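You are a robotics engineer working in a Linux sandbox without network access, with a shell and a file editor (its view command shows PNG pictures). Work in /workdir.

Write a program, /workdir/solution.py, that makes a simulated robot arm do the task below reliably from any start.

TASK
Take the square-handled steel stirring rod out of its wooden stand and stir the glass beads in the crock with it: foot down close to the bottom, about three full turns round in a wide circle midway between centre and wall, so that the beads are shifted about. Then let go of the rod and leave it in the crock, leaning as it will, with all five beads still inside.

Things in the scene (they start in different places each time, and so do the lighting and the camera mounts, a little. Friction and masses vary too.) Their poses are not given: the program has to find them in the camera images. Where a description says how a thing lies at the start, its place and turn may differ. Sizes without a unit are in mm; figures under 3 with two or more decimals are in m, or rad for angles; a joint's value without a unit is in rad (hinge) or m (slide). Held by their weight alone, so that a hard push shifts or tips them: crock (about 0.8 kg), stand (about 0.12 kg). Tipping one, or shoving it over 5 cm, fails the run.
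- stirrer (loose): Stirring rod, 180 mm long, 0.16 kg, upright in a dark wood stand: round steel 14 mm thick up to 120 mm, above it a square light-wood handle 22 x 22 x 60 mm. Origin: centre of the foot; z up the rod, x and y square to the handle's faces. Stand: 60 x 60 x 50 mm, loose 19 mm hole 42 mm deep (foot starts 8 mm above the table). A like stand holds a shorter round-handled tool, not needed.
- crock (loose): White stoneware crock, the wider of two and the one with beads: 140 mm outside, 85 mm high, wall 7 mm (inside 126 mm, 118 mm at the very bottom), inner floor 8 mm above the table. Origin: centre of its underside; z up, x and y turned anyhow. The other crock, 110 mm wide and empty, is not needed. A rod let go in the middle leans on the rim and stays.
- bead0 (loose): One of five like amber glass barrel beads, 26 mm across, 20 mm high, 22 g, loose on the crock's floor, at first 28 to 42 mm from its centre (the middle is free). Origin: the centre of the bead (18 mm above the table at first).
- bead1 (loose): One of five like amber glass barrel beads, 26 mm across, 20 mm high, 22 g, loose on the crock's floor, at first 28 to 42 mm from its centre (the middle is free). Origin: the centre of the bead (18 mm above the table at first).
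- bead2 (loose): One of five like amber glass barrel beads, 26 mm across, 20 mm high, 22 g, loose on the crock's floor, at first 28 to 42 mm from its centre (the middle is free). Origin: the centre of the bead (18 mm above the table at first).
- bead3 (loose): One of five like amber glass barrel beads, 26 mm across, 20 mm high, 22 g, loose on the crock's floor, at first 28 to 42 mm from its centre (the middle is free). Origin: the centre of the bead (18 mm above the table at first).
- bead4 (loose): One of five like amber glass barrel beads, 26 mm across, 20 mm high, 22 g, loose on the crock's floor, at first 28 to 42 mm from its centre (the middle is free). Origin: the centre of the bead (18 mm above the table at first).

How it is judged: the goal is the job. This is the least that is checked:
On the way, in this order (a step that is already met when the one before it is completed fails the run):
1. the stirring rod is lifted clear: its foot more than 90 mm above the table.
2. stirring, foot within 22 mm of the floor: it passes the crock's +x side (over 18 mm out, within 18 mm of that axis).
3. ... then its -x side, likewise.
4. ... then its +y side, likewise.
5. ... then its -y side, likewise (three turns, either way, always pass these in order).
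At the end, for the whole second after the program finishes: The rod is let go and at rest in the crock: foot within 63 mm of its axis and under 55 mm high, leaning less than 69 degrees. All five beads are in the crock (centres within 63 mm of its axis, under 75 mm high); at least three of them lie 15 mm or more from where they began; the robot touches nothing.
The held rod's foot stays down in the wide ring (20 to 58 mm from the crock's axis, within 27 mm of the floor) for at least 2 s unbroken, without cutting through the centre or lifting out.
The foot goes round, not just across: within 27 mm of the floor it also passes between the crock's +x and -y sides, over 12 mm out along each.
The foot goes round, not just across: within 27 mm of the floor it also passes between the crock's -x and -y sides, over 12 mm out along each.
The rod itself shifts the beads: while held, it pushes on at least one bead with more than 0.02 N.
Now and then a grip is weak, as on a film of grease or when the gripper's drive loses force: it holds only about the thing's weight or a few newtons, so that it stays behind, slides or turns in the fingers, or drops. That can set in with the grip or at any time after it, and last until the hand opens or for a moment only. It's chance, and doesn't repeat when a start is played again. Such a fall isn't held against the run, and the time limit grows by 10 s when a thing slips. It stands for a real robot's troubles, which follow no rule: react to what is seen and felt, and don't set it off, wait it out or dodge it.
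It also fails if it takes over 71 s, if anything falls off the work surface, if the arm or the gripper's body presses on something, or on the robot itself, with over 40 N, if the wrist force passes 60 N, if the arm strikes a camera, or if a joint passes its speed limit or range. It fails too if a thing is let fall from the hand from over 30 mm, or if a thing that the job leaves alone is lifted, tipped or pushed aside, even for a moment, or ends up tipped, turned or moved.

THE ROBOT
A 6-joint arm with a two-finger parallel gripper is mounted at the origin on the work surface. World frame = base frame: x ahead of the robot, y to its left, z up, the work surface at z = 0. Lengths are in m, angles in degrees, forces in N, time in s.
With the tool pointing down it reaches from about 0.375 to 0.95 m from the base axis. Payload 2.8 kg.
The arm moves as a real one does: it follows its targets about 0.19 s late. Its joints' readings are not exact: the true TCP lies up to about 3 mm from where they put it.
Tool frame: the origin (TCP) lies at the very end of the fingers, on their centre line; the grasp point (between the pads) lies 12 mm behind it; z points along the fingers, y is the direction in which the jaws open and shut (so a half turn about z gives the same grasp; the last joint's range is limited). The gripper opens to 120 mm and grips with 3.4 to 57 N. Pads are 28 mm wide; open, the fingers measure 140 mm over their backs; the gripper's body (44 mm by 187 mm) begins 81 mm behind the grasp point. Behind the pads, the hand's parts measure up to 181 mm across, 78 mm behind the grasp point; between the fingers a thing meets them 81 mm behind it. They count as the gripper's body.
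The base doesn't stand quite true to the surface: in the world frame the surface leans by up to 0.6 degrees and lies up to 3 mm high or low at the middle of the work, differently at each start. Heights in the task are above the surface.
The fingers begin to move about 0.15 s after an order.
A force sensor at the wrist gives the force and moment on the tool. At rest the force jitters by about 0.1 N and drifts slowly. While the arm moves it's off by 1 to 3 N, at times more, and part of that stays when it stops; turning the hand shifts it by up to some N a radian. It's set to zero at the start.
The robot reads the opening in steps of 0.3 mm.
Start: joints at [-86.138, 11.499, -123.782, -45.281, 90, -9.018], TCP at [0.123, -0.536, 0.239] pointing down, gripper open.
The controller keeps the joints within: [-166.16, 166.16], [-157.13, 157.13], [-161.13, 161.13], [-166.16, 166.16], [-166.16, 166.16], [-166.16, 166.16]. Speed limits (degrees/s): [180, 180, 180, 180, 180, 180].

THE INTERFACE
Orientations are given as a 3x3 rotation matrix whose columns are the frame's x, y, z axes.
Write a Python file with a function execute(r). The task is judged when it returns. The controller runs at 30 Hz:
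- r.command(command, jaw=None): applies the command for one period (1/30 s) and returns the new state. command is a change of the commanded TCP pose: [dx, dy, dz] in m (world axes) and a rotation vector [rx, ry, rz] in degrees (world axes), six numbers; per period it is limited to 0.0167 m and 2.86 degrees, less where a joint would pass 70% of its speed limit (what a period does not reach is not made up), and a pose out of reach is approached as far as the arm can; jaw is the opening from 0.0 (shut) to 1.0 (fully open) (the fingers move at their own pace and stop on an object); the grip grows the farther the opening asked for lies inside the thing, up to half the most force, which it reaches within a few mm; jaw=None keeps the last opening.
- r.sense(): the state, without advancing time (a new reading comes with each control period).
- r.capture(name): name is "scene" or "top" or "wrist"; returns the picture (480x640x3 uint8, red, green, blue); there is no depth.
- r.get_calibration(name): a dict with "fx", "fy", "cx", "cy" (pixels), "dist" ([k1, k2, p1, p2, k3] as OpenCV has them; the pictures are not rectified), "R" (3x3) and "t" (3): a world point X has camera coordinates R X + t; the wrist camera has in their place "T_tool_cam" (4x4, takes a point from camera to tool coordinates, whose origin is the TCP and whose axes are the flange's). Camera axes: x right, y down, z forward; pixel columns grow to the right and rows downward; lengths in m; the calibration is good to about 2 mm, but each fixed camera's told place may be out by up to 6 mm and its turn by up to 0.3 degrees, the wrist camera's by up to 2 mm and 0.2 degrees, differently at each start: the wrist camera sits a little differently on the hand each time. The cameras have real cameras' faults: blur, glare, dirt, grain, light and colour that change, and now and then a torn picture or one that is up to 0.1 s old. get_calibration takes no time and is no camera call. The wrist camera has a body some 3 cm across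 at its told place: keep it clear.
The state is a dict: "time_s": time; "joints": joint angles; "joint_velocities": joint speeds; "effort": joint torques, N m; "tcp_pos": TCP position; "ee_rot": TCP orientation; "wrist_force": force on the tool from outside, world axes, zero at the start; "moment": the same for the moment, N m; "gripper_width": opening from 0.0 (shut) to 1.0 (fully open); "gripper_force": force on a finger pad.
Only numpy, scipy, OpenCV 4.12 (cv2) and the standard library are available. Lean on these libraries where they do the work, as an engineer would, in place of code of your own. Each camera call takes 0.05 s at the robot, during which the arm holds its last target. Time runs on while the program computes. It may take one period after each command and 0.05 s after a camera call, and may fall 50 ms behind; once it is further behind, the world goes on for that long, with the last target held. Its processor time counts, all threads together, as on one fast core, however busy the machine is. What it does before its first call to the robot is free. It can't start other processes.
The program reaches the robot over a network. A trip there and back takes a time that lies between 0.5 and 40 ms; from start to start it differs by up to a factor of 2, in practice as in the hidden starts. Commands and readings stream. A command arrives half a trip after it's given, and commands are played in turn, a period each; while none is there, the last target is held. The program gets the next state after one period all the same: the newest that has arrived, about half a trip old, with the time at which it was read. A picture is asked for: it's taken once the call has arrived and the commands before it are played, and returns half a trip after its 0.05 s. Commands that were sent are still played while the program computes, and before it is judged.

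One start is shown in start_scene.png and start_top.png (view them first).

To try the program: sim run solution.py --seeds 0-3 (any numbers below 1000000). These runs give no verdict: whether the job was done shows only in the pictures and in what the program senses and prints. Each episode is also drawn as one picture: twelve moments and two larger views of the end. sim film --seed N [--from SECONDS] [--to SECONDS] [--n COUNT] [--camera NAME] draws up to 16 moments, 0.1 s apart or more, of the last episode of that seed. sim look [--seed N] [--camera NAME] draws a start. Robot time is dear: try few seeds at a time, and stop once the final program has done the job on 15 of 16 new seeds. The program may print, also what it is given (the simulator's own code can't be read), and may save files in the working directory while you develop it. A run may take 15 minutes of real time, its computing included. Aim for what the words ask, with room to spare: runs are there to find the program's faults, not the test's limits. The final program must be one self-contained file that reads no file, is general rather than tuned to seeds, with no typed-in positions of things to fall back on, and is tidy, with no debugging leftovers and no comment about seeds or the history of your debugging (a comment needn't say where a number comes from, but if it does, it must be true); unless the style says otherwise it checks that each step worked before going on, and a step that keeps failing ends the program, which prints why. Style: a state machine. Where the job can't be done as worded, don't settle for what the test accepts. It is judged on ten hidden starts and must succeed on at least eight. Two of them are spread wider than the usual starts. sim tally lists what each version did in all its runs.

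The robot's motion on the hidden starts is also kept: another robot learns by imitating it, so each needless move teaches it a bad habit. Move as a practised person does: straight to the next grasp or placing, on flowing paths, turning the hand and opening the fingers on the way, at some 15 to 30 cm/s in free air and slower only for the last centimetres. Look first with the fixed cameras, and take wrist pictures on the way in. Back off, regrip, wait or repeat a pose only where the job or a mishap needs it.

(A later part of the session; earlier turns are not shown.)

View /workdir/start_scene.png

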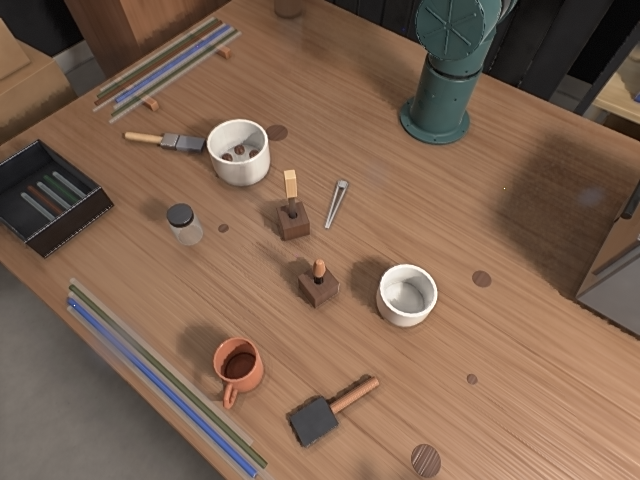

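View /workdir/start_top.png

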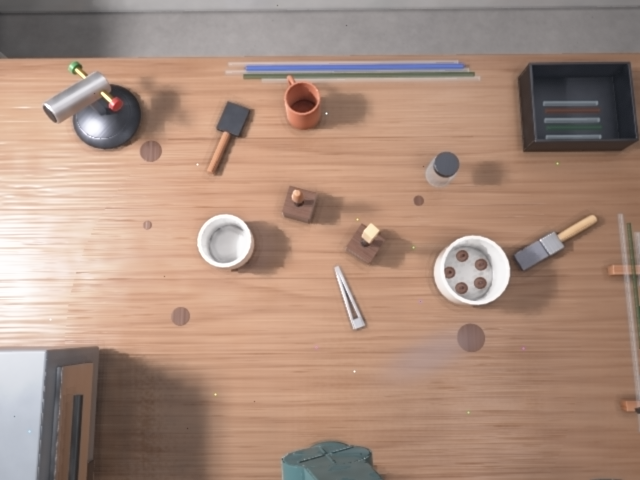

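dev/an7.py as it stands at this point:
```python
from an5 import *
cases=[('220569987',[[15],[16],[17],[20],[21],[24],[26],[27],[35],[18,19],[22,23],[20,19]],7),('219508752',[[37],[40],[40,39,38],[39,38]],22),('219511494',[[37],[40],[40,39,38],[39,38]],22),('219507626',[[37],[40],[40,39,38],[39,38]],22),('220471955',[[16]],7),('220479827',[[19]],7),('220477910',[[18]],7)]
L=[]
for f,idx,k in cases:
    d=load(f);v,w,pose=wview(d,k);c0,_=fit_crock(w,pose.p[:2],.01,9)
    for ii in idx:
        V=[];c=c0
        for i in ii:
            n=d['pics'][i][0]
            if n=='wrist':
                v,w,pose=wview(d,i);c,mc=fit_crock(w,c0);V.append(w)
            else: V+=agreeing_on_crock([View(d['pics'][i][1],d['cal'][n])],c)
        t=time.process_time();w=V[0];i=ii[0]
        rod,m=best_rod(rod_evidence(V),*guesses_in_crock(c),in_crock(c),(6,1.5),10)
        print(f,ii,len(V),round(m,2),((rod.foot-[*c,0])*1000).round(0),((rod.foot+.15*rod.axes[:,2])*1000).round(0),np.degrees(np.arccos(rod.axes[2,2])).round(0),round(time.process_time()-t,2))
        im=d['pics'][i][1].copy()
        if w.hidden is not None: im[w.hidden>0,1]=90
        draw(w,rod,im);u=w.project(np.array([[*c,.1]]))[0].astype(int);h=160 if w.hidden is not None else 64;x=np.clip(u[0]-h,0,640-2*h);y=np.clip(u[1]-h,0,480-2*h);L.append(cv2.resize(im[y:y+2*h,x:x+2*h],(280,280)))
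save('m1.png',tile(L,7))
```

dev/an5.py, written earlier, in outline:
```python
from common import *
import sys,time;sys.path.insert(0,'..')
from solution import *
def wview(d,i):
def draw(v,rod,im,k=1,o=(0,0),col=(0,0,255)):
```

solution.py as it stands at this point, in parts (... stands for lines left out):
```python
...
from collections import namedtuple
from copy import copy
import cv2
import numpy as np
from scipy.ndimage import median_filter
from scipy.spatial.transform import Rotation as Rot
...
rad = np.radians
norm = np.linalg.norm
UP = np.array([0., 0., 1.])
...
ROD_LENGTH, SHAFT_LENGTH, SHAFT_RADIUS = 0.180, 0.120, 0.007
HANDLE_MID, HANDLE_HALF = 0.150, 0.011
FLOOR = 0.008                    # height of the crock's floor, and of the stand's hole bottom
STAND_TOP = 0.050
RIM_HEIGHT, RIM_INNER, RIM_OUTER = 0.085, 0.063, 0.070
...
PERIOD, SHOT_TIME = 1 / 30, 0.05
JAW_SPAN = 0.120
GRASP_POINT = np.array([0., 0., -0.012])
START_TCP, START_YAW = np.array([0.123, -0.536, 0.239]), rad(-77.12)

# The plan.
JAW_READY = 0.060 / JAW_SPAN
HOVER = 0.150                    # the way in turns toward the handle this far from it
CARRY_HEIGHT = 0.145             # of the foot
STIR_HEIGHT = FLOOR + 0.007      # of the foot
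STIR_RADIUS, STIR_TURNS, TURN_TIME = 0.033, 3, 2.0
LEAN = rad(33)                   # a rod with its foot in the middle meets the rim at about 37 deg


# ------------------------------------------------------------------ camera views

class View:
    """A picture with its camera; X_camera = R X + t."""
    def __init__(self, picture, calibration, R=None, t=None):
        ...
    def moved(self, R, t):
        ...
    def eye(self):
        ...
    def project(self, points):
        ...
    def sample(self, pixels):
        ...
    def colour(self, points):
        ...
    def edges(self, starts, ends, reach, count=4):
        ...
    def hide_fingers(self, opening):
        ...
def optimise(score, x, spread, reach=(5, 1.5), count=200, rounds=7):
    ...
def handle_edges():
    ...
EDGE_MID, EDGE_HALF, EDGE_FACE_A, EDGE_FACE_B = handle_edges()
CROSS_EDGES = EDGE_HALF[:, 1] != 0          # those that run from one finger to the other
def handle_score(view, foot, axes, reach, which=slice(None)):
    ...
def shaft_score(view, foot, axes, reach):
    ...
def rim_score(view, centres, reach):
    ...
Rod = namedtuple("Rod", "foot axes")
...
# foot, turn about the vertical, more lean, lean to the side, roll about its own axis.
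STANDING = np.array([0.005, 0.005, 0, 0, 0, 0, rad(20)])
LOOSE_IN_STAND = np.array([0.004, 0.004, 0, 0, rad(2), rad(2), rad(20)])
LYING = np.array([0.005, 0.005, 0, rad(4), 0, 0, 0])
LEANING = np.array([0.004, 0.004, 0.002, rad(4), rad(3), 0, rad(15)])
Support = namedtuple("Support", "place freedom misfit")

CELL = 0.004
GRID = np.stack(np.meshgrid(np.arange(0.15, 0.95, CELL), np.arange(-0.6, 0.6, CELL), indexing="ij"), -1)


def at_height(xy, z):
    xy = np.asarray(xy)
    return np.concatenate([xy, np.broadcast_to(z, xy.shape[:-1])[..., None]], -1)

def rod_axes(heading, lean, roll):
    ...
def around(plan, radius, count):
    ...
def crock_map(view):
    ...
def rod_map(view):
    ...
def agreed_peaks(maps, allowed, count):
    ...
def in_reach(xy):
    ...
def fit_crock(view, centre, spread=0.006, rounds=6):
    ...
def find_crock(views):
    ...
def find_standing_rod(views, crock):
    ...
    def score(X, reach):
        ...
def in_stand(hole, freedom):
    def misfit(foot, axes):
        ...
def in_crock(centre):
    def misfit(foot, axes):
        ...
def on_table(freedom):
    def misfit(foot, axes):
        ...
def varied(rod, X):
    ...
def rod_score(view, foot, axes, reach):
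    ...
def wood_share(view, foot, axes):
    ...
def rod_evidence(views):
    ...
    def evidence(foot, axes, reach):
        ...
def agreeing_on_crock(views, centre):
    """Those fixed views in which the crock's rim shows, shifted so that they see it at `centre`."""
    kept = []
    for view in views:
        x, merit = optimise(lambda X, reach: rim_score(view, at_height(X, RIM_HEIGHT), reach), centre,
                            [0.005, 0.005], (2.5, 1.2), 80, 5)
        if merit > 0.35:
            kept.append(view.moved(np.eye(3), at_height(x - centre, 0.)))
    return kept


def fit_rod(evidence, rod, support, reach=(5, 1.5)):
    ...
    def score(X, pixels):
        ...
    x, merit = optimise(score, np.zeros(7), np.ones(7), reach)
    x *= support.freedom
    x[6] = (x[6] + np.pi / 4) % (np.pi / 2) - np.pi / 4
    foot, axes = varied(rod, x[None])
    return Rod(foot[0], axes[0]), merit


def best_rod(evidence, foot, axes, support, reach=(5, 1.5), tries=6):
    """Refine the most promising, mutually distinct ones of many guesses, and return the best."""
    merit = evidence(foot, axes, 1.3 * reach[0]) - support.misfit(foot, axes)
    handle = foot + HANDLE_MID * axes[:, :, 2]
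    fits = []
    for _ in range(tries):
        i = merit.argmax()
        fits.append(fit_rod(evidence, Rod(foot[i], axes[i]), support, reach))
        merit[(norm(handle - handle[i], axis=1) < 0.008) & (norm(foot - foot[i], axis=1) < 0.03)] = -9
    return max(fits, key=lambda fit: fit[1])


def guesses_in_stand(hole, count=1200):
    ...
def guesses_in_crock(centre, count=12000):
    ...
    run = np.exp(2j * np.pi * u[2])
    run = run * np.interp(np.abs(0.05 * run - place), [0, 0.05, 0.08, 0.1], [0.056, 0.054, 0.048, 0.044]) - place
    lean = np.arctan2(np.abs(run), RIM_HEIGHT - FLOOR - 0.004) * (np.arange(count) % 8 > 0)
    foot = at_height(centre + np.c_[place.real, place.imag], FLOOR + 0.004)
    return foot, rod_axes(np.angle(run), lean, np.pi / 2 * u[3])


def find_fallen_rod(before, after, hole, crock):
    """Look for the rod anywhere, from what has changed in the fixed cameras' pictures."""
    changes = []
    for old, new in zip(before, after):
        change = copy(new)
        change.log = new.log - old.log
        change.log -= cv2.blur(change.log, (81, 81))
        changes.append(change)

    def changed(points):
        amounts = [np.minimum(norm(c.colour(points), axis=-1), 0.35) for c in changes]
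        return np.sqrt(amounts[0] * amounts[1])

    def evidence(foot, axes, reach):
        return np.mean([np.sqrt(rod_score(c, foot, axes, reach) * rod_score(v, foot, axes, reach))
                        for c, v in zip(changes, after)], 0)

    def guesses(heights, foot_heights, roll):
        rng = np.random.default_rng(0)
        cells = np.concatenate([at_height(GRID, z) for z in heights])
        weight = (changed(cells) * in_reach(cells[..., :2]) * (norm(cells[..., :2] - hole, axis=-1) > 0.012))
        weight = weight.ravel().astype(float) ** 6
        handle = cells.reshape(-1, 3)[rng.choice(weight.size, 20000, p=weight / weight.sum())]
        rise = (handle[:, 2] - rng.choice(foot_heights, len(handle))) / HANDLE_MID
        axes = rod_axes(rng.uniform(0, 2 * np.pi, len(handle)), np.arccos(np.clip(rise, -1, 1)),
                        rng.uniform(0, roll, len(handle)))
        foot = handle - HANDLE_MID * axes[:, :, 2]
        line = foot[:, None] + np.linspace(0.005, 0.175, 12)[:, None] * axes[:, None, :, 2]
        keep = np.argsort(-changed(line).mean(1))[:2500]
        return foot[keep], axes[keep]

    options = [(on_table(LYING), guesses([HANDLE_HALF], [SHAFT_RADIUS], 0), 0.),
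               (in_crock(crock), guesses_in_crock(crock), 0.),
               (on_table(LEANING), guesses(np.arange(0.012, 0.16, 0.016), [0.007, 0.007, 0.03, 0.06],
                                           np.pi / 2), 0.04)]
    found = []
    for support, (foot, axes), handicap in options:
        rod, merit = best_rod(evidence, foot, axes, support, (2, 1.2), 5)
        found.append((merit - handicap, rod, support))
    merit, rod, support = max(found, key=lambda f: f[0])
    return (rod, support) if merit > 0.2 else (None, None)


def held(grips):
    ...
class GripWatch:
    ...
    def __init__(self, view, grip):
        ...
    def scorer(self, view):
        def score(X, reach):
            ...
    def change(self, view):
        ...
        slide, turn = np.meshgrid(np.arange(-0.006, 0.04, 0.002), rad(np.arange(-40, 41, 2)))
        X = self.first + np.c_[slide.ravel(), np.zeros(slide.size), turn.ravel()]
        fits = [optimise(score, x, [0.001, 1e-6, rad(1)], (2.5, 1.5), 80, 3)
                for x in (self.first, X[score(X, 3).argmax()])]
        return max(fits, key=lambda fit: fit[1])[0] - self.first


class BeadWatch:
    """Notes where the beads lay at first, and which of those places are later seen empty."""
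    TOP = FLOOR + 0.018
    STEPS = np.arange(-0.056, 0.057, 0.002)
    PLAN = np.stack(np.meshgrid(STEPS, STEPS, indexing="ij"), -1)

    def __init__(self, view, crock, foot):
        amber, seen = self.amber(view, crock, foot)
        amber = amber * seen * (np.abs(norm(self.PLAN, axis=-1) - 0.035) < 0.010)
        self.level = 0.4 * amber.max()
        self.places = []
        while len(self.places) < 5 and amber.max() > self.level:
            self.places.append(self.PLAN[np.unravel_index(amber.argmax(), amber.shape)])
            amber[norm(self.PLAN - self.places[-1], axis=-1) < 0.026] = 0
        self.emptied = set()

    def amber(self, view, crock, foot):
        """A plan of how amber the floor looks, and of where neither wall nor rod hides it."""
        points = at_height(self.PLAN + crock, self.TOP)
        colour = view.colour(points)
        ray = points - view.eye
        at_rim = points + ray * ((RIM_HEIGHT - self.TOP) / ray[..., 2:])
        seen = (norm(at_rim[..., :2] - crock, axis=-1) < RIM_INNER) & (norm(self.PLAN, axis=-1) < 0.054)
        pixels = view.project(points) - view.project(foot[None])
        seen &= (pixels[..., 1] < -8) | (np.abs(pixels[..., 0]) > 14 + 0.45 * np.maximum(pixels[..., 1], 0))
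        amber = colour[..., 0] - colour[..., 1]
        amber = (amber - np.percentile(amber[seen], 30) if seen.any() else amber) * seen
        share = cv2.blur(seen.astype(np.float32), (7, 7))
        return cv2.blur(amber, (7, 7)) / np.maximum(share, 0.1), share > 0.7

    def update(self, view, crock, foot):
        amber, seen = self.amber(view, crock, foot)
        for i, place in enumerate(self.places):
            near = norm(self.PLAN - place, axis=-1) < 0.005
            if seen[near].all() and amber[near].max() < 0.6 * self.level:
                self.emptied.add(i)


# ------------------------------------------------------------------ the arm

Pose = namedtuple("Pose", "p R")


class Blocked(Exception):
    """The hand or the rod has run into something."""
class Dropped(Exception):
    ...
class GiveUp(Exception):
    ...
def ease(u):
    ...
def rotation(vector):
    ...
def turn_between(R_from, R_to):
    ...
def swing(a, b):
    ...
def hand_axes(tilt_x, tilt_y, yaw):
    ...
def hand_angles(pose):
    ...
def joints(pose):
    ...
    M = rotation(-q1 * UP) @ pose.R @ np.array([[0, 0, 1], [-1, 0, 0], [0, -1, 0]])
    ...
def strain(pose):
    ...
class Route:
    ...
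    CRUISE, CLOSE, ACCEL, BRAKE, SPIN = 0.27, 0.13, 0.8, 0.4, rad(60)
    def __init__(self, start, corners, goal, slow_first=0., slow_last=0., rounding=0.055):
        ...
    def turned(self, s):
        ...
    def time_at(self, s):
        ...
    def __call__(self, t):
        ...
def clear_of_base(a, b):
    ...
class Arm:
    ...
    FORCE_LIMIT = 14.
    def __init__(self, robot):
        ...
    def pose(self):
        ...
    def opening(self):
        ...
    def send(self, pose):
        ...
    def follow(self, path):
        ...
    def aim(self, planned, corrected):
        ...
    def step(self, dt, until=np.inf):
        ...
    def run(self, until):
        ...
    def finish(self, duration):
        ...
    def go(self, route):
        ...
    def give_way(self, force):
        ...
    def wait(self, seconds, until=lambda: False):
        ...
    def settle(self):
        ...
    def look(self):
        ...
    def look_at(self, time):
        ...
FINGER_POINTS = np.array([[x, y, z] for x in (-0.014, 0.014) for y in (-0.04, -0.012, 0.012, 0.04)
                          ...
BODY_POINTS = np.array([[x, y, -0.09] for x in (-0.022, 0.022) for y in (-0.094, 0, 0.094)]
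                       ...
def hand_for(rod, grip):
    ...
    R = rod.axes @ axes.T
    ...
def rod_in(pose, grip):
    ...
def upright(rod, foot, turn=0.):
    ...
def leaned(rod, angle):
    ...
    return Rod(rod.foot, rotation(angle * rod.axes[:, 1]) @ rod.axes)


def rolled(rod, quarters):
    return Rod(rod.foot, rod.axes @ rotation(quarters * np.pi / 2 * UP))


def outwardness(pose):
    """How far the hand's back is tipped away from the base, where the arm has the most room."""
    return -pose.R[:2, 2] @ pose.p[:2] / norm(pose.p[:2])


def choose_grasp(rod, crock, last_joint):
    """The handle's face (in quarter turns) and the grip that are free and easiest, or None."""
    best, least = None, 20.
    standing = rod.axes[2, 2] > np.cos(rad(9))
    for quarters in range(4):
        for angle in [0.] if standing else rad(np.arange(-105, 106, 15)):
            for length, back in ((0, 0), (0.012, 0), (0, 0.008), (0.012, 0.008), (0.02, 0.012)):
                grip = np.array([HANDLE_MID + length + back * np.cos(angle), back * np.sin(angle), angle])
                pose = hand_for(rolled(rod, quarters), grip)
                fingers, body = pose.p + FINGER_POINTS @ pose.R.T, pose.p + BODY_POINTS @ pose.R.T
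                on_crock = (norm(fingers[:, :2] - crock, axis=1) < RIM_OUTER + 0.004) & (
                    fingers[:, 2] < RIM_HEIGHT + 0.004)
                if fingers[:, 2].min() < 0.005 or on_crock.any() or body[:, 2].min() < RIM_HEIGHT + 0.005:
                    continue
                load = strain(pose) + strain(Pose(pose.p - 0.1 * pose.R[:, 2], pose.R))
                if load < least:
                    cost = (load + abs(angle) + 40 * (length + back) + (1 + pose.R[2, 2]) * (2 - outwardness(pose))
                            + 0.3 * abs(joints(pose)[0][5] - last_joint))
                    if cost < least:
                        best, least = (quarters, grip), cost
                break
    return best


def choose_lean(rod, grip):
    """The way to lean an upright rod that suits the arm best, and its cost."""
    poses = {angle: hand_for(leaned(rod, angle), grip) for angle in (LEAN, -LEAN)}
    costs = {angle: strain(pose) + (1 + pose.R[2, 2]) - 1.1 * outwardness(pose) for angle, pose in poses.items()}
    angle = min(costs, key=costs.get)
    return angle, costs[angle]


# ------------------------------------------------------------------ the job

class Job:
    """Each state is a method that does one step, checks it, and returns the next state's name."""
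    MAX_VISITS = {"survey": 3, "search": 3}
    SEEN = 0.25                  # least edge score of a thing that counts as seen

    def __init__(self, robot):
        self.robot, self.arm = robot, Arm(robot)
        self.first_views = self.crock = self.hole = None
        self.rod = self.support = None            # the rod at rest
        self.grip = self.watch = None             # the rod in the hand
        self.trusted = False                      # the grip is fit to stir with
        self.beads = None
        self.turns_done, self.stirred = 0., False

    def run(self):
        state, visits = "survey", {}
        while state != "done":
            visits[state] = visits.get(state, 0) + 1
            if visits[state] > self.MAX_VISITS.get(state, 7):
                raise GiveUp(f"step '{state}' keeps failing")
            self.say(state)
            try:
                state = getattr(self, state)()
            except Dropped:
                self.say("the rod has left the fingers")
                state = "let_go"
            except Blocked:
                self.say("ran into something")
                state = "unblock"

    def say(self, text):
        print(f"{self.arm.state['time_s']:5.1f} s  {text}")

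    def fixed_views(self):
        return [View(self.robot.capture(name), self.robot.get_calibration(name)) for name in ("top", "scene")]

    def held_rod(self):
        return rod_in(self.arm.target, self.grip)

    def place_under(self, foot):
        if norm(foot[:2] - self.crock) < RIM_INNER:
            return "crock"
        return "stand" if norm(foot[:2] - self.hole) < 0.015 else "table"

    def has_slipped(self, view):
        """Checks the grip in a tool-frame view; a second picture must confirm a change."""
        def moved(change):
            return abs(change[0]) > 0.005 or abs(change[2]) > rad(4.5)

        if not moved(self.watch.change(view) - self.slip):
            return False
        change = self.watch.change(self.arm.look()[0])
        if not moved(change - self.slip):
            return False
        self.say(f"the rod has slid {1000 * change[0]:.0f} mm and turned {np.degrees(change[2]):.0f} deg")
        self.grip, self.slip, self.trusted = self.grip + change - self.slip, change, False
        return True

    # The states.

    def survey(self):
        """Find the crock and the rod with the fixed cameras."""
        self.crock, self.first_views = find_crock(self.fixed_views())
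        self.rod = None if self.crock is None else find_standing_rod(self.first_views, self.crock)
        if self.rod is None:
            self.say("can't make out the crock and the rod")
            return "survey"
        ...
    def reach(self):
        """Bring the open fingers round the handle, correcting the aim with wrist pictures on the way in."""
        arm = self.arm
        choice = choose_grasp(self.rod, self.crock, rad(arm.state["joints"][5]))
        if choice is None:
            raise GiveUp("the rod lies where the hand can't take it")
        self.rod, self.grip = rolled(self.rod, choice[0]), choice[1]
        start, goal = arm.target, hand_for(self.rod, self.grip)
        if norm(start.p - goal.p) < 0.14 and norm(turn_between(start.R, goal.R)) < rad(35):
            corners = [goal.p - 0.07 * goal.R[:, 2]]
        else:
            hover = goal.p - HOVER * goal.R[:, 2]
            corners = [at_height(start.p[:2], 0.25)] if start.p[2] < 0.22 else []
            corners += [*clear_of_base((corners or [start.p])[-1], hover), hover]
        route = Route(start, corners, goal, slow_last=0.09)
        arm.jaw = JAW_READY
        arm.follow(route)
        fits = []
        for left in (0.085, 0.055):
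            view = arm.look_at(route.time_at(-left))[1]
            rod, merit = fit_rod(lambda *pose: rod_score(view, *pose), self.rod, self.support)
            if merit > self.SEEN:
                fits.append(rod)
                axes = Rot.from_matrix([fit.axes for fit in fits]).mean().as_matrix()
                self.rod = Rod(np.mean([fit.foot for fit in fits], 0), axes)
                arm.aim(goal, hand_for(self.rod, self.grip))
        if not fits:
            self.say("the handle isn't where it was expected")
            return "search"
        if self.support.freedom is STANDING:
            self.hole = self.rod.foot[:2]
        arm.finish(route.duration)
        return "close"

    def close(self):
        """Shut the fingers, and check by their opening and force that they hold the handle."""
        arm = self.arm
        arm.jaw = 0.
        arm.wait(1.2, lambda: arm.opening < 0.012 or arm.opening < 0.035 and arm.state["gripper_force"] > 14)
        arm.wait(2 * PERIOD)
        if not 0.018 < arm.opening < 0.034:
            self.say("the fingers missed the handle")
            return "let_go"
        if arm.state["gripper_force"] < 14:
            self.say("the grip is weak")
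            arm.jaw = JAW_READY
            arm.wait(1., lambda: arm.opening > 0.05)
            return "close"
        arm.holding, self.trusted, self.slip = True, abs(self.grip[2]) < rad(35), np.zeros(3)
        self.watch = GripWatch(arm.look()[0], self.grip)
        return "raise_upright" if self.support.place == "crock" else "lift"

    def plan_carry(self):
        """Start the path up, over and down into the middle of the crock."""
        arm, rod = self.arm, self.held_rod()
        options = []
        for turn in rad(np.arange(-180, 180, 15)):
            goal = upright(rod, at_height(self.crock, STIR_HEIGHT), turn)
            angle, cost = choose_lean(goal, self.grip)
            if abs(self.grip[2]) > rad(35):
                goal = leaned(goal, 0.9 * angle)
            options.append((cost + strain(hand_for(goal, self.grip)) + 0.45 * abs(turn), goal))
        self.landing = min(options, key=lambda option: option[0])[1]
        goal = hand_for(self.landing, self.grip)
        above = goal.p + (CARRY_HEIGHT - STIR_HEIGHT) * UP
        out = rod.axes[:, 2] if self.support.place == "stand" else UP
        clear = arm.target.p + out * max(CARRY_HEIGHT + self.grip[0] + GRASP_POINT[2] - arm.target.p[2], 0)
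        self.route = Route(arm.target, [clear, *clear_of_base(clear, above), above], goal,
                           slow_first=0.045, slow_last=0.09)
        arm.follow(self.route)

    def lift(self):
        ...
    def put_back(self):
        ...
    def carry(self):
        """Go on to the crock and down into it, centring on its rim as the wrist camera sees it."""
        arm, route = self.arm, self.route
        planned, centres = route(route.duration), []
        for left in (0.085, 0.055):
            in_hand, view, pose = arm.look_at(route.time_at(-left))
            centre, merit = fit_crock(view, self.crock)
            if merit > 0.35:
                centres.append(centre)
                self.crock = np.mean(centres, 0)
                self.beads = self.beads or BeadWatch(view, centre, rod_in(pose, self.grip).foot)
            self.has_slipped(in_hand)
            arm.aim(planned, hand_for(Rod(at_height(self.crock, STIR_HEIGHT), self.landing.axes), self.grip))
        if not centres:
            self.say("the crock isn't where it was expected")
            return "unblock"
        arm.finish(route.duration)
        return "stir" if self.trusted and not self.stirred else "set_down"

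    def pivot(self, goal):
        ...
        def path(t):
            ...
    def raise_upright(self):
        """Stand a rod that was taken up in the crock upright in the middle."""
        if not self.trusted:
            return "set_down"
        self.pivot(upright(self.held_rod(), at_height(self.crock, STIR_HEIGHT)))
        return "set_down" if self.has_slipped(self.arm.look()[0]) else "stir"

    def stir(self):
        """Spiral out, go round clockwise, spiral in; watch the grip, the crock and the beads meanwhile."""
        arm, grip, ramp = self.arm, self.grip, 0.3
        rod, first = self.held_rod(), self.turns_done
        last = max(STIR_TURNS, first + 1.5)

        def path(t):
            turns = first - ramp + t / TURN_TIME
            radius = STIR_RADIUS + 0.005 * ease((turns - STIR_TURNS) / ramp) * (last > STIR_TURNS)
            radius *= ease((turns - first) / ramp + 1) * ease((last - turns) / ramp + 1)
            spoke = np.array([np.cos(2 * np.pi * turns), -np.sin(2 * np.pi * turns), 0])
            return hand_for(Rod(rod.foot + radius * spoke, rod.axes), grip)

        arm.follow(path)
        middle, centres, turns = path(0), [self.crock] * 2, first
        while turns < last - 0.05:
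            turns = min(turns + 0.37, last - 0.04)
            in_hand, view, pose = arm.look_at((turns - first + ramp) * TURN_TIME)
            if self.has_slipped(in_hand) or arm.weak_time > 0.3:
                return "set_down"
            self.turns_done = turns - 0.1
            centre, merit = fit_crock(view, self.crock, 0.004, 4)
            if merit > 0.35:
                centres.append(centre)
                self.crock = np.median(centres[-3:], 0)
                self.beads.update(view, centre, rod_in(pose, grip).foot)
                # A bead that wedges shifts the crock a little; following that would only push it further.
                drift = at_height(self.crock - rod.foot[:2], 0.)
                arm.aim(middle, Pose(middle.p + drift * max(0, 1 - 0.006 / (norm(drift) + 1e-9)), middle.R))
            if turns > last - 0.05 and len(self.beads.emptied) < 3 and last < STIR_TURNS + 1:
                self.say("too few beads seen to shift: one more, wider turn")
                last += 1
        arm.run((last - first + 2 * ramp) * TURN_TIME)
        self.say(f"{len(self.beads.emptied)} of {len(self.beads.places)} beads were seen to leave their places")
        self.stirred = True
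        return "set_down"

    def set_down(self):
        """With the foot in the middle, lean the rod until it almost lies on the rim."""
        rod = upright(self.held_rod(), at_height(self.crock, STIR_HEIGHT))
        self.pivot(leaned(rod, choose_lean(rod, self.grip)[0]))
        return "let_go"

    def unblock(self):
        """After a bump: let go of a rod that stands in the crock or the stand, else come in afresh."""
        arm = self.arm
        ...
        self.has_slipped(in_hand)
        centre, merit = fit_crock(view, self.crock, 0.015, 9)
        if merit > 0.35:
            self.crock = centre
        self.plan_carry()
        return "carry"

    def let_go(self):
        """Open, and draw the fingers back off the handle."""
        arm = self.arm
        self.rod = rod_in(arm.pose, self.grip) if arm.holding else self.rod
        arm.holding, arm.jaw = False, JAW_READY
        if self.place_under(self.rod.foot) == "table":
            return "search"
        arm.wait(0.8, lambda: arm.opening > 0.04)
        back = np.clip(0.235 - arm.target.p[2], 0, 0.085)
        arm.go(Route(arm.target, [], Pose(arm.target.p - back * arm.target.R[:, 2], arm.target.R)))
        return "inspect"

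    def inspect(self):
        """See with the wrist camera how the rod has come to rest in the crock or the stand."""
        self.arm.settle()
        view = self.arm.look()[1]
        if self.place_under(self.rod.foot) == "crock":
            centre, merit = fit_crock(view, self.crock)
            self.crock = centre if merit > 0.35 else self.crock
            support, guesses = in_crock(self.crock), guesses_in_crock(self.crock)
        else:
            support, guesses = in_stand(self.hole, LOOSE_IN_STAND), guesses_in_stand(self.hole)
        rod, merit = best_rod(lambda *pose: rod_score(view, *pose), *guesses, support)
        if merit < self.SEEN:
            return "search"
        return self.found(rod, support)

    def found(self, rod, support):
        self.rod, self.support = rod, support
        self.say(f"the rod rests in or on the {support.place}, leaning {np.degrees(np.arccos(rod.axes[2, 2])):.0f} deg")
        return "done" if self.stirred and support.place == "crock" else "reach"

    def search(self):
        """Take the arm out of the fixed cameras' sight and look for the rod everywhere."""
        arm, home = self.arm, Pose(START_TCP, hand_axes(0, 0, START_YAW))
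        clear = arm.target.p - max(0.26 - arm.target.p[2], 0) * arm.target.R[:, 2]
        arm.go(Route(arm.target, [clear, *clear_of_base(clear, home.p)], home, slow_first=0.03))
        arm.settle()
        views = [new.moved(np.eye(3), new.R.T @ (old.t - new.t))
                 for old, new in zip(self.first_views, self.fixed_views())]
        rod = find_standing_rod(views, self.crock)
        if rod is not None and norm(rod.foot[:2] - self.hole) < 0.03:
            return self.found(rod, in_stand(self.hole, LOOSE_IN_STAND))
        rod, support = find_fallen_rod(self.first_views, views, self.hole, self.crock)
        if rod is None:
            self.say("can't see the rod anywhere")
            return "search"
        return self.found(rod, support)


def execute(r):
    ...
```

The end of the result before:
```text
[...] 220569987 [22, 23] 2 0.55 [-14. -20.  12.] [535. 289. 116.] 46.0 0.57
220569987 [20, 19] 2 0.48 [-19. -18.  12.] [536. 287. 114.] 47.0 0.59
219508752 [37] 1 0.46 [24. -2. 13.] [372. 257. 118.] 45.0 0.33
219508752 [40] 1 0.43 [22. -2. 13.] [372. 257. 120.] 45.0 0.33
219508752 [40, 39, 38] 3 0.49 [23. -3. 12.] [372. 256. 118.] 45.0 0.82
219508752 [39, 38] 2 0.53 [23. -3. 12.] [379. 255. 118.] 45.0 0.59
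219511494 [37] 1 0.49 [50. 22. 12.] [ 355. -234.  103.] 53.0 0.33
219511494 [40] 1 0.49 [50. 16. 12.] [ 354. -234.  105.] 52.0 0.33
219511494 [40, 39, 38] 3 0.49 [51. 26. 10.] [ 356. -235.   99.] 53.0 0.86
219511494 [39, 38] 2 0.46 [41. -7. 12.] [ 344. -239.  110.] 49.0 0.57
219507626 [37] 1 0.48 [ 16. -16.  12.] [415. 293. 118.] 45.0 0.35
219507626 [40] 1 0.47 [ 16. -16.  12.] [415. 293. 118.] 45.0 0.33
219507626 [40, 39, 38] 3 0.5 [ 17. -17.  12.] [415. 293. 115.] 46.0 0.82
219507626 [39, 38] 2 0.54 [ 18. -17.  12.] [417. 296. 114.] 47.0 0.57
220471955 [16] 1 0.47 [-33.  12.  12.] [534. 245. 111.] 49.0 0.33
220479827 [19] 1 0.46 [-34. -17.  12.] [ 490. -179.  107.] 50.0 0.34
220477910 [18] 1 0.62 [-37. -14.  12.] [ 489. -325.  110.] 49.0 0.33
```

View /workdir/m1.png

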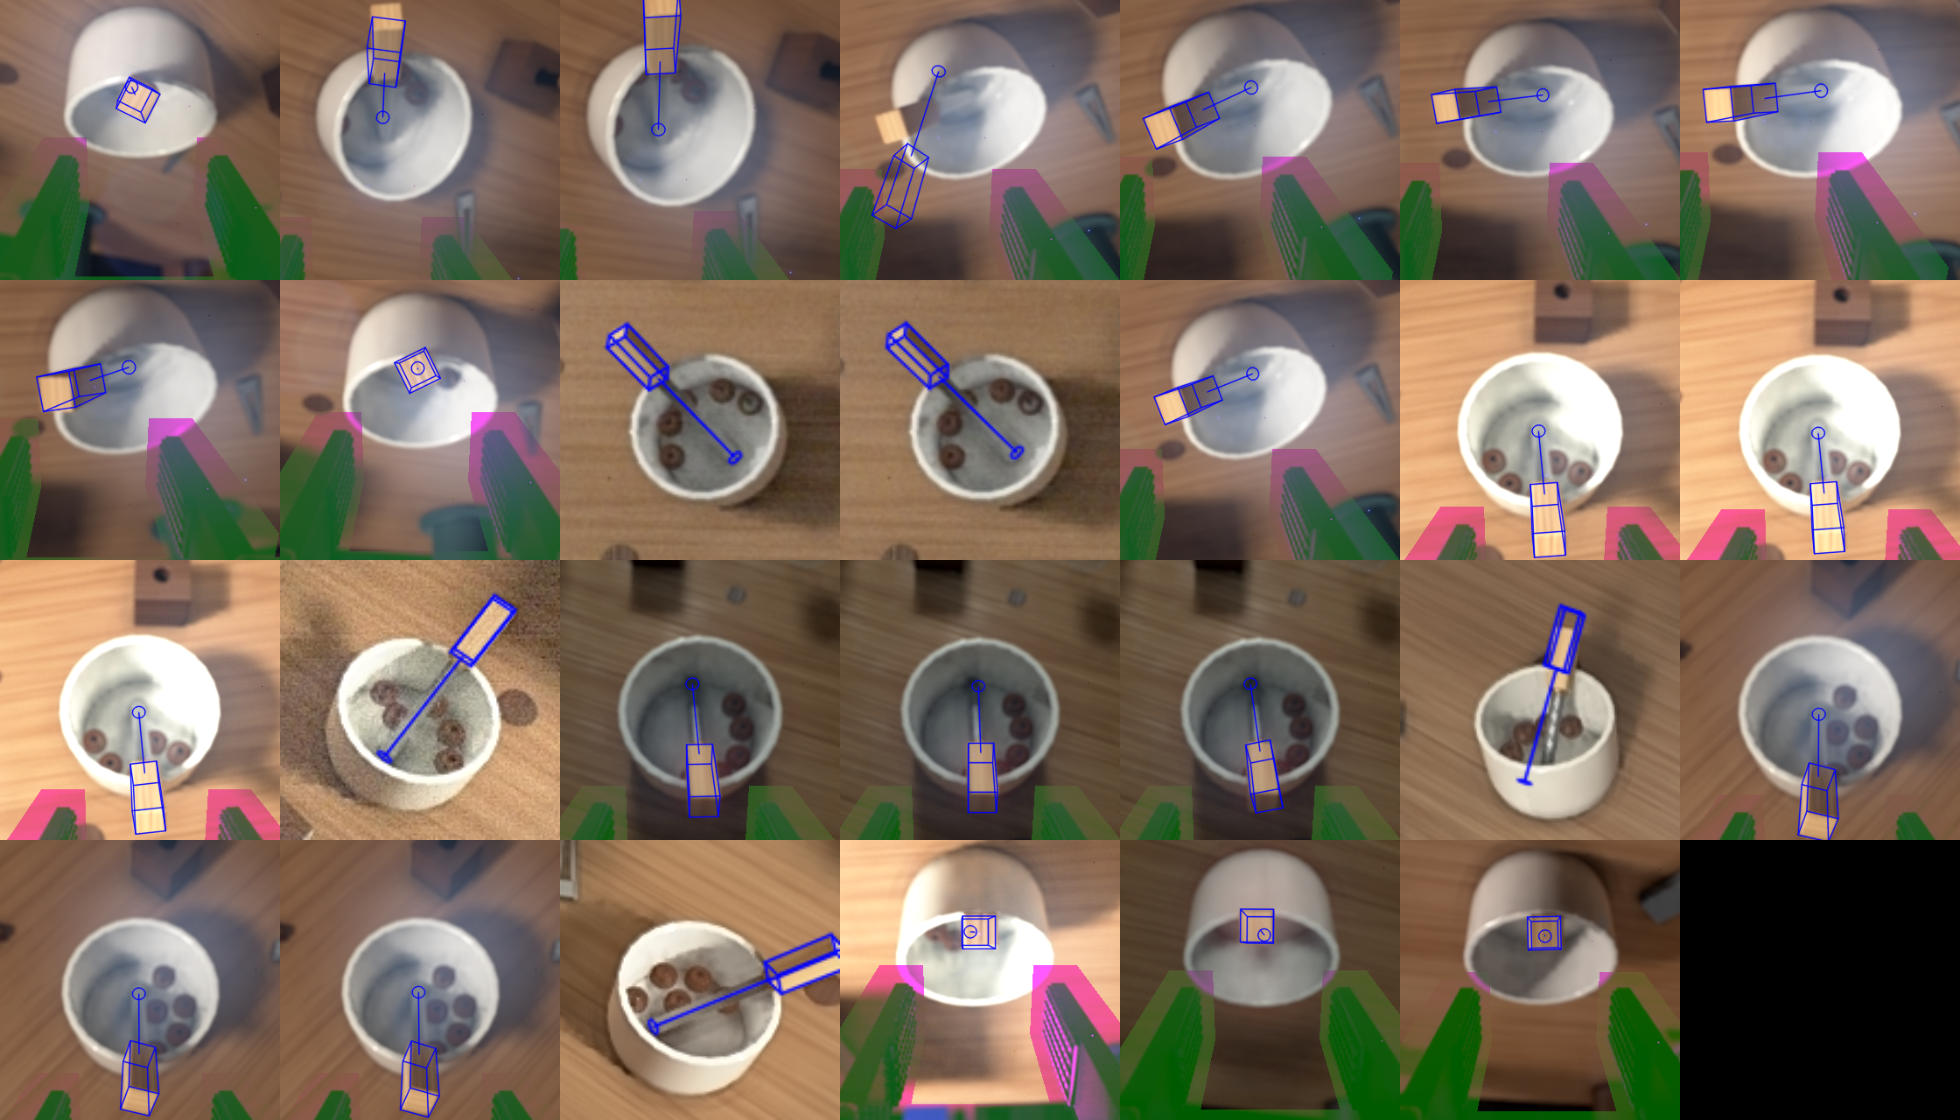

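```bash
cd /workdir; python3 - <<'E'
s=open('solution.py').read()
def rep(a,b):
    global s
    assert s.count(a)==1,(s.count(a),a)
    s=s.replace(a,b)
def between(a,b,new):
    global s
    i=s.index(a);j=s.index(b,i);s=s[:i]+new+s[j:]
rep("def best_rod(evidence, foot, axes, support, reach=(5, 1.5), tries=6):","def best_rod(evidence, foot, axes, support, reach=(6, 1.5), tries=10):")
rep('''< 0.03)] = -9
    return max(fits, key=lambda fit: fit[1])
''','''< 0.03)] = -9
    fits.sort(key=lambda fit: -fit[1])
    fits += [fit_rod(evidence, rod, support, (0.6 * reach[0], reach[1])) for rod, _ in fits[:3]]
    return max(fits, key=lambda fit: fit[1])
''')
rep("STIR_RADIUS, STIR_TURNS, TURN_TIME = 0.033, 3, 2.0","STIR_RADIUS, STIR_TURNS, TURN_TIME = 0.033, 3, 2.2")
between("def outwardness(pose)","def choose_grasp",'''def tipping_cost(pose):
    """An upright hand is best; next best is its back tipped ahead, away from the arm's own links."""
    return 1 + pose.R[2, 2] + 1.1 * pose.R[0, 2]


''')
rep('''                    cost = (load + abs(angle) + 40 * (length + back) + (1 + pose.R[2, 2]) * (2 - outwardness(pose))
                            + 0.3 * abs(joints(pose)[0][5] - last_joint))
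''','''                    cost = (load + abs(angle) + 40 * (length + back) + 2 * (1 + pose.R[2, 2])
                            + 0.4 * abs(joints(pose)[0][5] - last_joint))
                    if abs(angle) < STIR_ANGLE:
                        cost += min(strain(hand_for(upright(rolled(rod, quarters), middle), grip)), 3)
                    else:
                        cost += 1
''')
rep('''    standing = rod.axes[2, 2] > np.cos(rad(9))
''','''    middle = at_height(crock, STIR_HEIGHT)
    standing = rod.axes[2, 2] > np.cos(rad(9))
''')
rep("strain(pose) + (1 + pose.R[2, 2]) - 1.1 * outwardness(pose) for","strain(pose) + tipping_cost(pose) for")
rep("LEAN = rad(33) ","STIR_ANGLE = rad(35)             # the most that rod and fingers may be out of line for stirring\nLEAN = rad(33) ")
s=s.replace("abs(self.grip[2]) < rad(35)","abs(self.grip[2]) < STIR_ANGLE").replace("abs(self.grip[2]) > rad(35)","abs(self.grip[2]) > STIR_ANGLE")
s=s.replace("merit > 0.35","merit > RIM_SEEN")
rep("CELL = 0.004\n","RIM_SEEN, ROD_SEEN = 0.3, 0.3    # least edge scores of things that count as seen\n\nCELL = 0.004\n")
rep('''    SEEN = 0.25                  # least edge score of a thing that counts as seen
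''','')
# beads
between("class BeadWatch:","# ------------------------------------------------------------------ the arm",'''class BeadWatch:
    """Notes where the beads lay at first, and which of those places are later seen empty."""
    TOP = FLOOR + 0.018
    STEPS = np.arange(-0.056, 0.057, 0.002)
    PLAN = np.stack(np.meshgrid(STEPS, STEPS, indexing="ij"), -1)

    def __init__(self, view, crock, foot):
        amber, _ = self.amber(view, crock, foot)
        amber *= np.abs(norm(self.PLAN, axis=-1) - 0.035) < 0.010
        self.level = 0.3 * amber.max()
        self.places, self.emptied = [], set()
        while len(self.places) < 5 and amber.max() > self.level:
            self.places.append(self.PLAN[np.unravel_index(amber.argmax(), amber.shape)])
            amber[norm(self.PLAN - self.places[-1], axis=-1) < 0.026] = 0

    def amber(self, view, crock, foot):
        """A plan of how amber the floor looks, and of where neither wall, rod nor fingers hide it."""
        points = at_height(self.PLAN + crock, self.TOP)
        ray = view.eye - points
        at_rim = points + ray * ((RIM_HEIGHT - self.TOP) / ray[..., 2:])
        beside, below = np.moveaxis(view.project(points) - view.project(foot[None]), -1, 0)
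        seen = ((norm(at_rim[..., :2] - crock, axis=-1) < RIM_INNER) & (norm(self.PLAN, axis=-1) < 0.056)
                & ((below < -10) | (np.abs(beside) > np.where(below < 42, 13, below))))
        colour = view.colour(points)
        amber = colour[..., 0] - colour[..., 1]
        amber = (amber - np.percentile(amber[seen], 30) if seen.any() else amber) * seen
        share = cv2.blur(seen.astype(np.float32), (9, 9))
        return cv2.blur(amber, (9, 9)) / np.maximum(share, 0.5), share

    def update(self, view, crock, foot):
        amber, share = self.amber(view, crock, foot)
        for i, place in enumerate(self.places):
            cell = norm(self.PLAN - place, axis=-1) < 0.001
            if share[cell] > 0.8 and amber[cell] < self.level:
                self.emptied.add(i)


''')
between("    def has_slipped(self, view):","    # The states.",'''    def has_slipped(self, view):
        """Check the grip in a tool-frame view and update it; a second picture must confirm a change."""
        def moved(change):
            return abs(change[0]) > 0.005 or abs(change[2]) > rad(4.5)

        if not moved(self.watch.change(view) - self.slip):
            return False
        change = self.watch.change(self.arm.look()[0]) - self.slip
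        if not moved(change):
            return False
        self.say(f"the rod has slid {1000 * change[0]:.0f} mm and turned {np.degrees(change[2]):.0f} deg")
        self.grip, self.slip, self.slips = self.grip + change, self.slip + change, self.slips + 1
        # A wedged bead can turn the rod a little in a sound grip; more than that calls for a new one.
        if self.slip[0] > 0.008 or abs(self.slip[2]) > rad(12) or self.slips > 2:
            self.trusted = False
        return True

''')
rep('''        self.grip = self.watch = None             # the rod in the hand
''','''        self.seen_close = False                   # its pose comes from the wrist camera
        self.grip = self.watch = None             # the rod in the hand
        self.slip, self.slips = np.zeros(3), 0    # how far and how often it has moved there
''')
between("        start, goal = arm.target, hand_for(self.rod, self.grip)\n","    def close(self):",'''        start, goal = arm.target, hand_for(self.rod, self.grip)
        arm.jaw = JAW_READY
        if self.seen_close:
            hover = goal.p - 0.075 * goal.R[:, 2]
            arm.go(Route(start, [hover], goal, slow_last=0.05))
            return "close"
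        hover = goal.p - HOVER * goal.R[:, 2]
        route = Route(start, [*clear_of_base(start.p, hover), hover], goal, slow_last=0.09)
        arm.follow(route)
        fits = []
        for left in (0.085, 0.055):
            view = arm.look_at(route.time_at(-left))[1]
            rod, merit = fit_rod(rod_evidence([view]), self.rod, self.support)
            if merit > 0.8 * ROD_SEEN:
                fits.append(rod)
                axes = Rot.from_matrix([fit.axes for fit in fits]).mean().as_matrix()
                self.rod = Rod(np.mean([fit.foot for fit in fits], 0), axes)
                arm.aim(goal, hand_for(self.rod, self.grip))
        if not fits:
            self.say("the handle isn't where it was expected")
            return "inspect"
        if self.support.freedom is STANDING:
            self.hole = self.rod.foot[:2]
        arm.finish(route.duration)
        return "close"

''')
rep('''        arm.holding, self.trusted, self.slip = True, abs(self.grip[2]) < STIR_ANGLE, np.zeros(3)
''','''        arm.holding, arm.weak_time = True, 0.
        self.trusted, self.slip, self.slips = abs(self.grip[2]) < STIR_ANGLE, np.zeros(3), 0
''')
between("    def stir(self):","    def set_down(self):",'''    def stir(self):
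        """Spiral out, go round clockwise, spiral in; watch the grip, the crock and the beads meanwhile."""
        arm, ramp = self.arm, 0.3
        rod, middle, first = self.held_rod(), self.arm.target, self.turns_done
        last, wider_from = max(STIR_TURNS, first + 1.5), np.inf

        def path(t):
            turns = first - ramp + t / TURN_TIME
            radius = STIR_RADIUS + 0.006 * ease((turns - wider_from) / ramp)
            radius *= ease((turns - first) / ramp + 1) * ease((last - turns) / ramp + 1)
            spoke = np.array([np.cos(2 * np.pi * turns), -np.sin(2 * np.pi * turns), 0])
            return Pose(middle.p + radius * spoke, middle.R)

        arm.follow(path)
        centres, turns = [self.crock] * 2, first
        while turns < last - 0.05:
            turns = min(turns + 0.37, last - 0.04)
            in_hand, view, pose = arm.look_at((turns - first + ramp) * TURN_TIME)
            if self.has_slipped(in_hand):
                last += 0.5
            if not self.trusted or arm.weak_time > 0.3:
                return "set_down"
            self.turns_done = turns - 0.1
            centre, merit = fit_crock(view, self.crock, 0.004, 4)
            if merit > RIM_SEEN:
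                centres.append(centre)
                self.crock = np.median(centres[-3:], 0)
                self.beads.update(view, centre, rod_in(pose, self.grip).foot)
            # A wedged bead shifts the crock a little; following every such shift would push it along.
            drift = at_height(self.crock - rod.foot[:2], 0.)
            drift *= max(0, 1 - 0.006 / (norm(drift) + 1e-9))
            arm.aim(middle, hand_for(Rod(rod.foot + drift, rod.axes), self.grip))
            if turns > last - 0.05 and len(self.beads.emptied) < 3 and turns < wider_from:
                self.say("too few beads seen to shift: one more, wider turn")
                last, wider_from = last + 1, turns
        arm.run((last - first + 2 * ramp) * TURN_TIME)
        self.say(f"{len(self.beads.emptied)} beads were seen to leave their places")
        self.stirred = True
        return "set_down"

''')
between("    def let_go(self):","    def search(self):",'''    def let_go(self):
        """Open, and draw the fingers back off the handle; for a new grip, to where the camera sees it well."""
        arm = self.arm
        self.rod = rod_in(arm.pose, self.grip) if arm.holding else self.rod
        arm.holding, arm.jaw = False, JAW_READY
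        place = self.place_under(self.rod.foot)
        if place == "table":
            return "search"
        arm.wait(0.8, lambda: arm.opening > 0.04)
        start = arm.target
        clear = Pose(start.p - np.clip(VANTAGE - start.p[2], 0, 0.075) * start.R[:, 2], start.R)
        if place == "crock" and not self.stirred:
            above = at_height(self.crock + 0.09 * self.rod.axes[:2, 2], VANTAGE)
            arm.go(Route(start, [clear.p], Pose(above, hand_axes(0, 0, hand_angles(start)[2])), slow_first=0.04))
        else:
            arm.go(Route(start, [], clear))
        return "inspect"

    def inspect(self):
        """See from close by how the rod has come to rest."""
        self.arm.settle()
        views, place = [self.arm.look()[1]], self.place_under(self.rod.foot)
        if place == "crock":
            centre, merit = fit_crock(views[0], self.crock)
            self.crock = centre if merit > RIM_SEEN else self.crock
            support, guesses = in_crock(self.crock), guesses_in_crock(self.crock)
            if not self.stirred:
                views += agreeing_on_crock(self.fixed_views(), self.crock)
        elif place == "stand":
            support, guesses = in_stand(self.hole, LOOSE_IN_STAND), guesses_in_stand(self.hole)
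        else:
            support, guesses = self.support, guesses_near(self.rod, self.support.freedom)
        rod, merit = best_rod(rod_evidence(views), *guesses, support)
        return self.found(rod, support, True) if merit > ROD_SEEN else "search"

    def found(self, rod, support, close):
        self.rod, self.support, self.seen_close = rod, support, close
        self.say(f"the rod rests {'on' if support.place == 'table' else 'in'} the {support.place}")
        return "done" if self.stirred and support.place == "crock" else "reach"

''')
rep("self.found(rod, in_stand(self.hole, LOOSE_IN_STAND))","self.found(rod, in_stand(self.hole, LOOSE_IN_STAND), False)")
rep("        return self.found(rod, support)\n","        return self.found(rod, support, False)\n")
rep("CARRY_HEIGHT = 0.145 ","VANTAGE = 0.235                  # height of the TCP for a look at a rod that was let go\nCARRY_HEIGHT = 0.145 ")
rep("def find_fallen_rod(",'''def guesses_near(rod, freedom, count=3000):
    return varied(rod, 3 * freedom * np.random.default_rng(0).standard_normal((count, 7)))


def find_fallen_rod(''')
open('solution.py','w').write(s)
E
cd dev; OMP_NUM_THREADS=1 python3 an7.py | cut -c1-100 | head -12
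cat > an8.py <<'E'
from an5 import *
L=[]
for f in sys.argv[1:]:
    d=load(f);B=None;c=None;o=[]
    for i in range(6,min(18,len(d['pics'])-1)):
        if d['pics'][i][0]!='wrist' or d['pics'][i][2]['gripper_width']>.25: break
        v,w,pose=wview(d,i);c,m=fit_crock(w,pose.p[:2] if c is None else c,.008,7);foot=rod_in(pose,np.array([.15,0,0])).foot
        if B is None: B=BeadWatch(w,c,foot)
        else: B.update(w,c,foot)
        o.append(len(B.emptied))
        if i<16:
            im=d['pics'][i][1].copy();a,sh=B.amber(w,c,foot)
            for j,p in enumerate(B.places): cv2.circle(im,tuple(w.project(at_height(p+c,B.TOP)[None])[0].astype(int)),8,(0,255,0) if j in B.emptied else (0,0,255),2)
            u=w.project(np.array([[*c,.03]]))[0].astype(int);L.append(im[u[1]-95:u[1]+95,u[0]-95:u[0]+95])
    while len(L)%10: L.append(L[0]*0)
    print(f,len(B.places),o)
save('m1.png',tile(L,10))
E
OMP_NUM_THREADS=1 python3 an8.py 220471955 220479827 220569987 220477910
```

View /workdir/m1.png

```text
220569987 [15] 1 0.45 [-28. -16.  13.] [530. 280. 111.] 49.0 0.64
220569987 [16] 1 0.29 [ 2.  3. 12.] [528. 293. 134.] 36.0 0.65
220569987 [17] 1 0.46 [-12.  -5.  15.] [535. 290. 122.] 45.0 0.57
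220569987 [20] 1 0.25 [21. 17. 12.] [504. 305. 149.] 24.0 0.52
220569987 [21] 1 0.44 [-18. -20.  12.] [535. 287. 113.] 48.0 0.5
220569987 [24] 1 0.5 [-18. -13.  12.] [538. 287. 116.] 46.0 0.43
220569987 [26] 1 0.51 [-20. -14.  12.] [537. 286. 115.] 47.0 0.47
220569987 [27] 1 0.4 [-24. -11.  12.] [537. 286. 114.] 47.0 0.63
220569987 [35] 1 0.49 [-27.   6.  12.] [562. 248. 115.] 46.0 0.66
220569987 [18, 19] 2 0.57 [-19. -19.  14.] [534. 290. 114.] 48.0 1.11
220569987 [22, 23] 2 0.56 [-19. -18.  14.] [534. 290. 114.] 48.0 1.09
220569987 [20, 19] 2 0.5 [-19. -16.  12.] [537. 287. 115.] 47.0 1.19
220471955 4 [0, 0, 1, 2, 3, 4, 4, 4, 4, 4]
220479827 5 [0, 0, 1, 2, 2, 3, 3, 3, 3, 3, 3, 3]
220569987 3 [0, 0, 1, 1, 3, 3, 3, 3, 3]
220477910 5 [0, 0, 2, 2, 3, 4, 4, 4, 4, 4, 4, 4]
```

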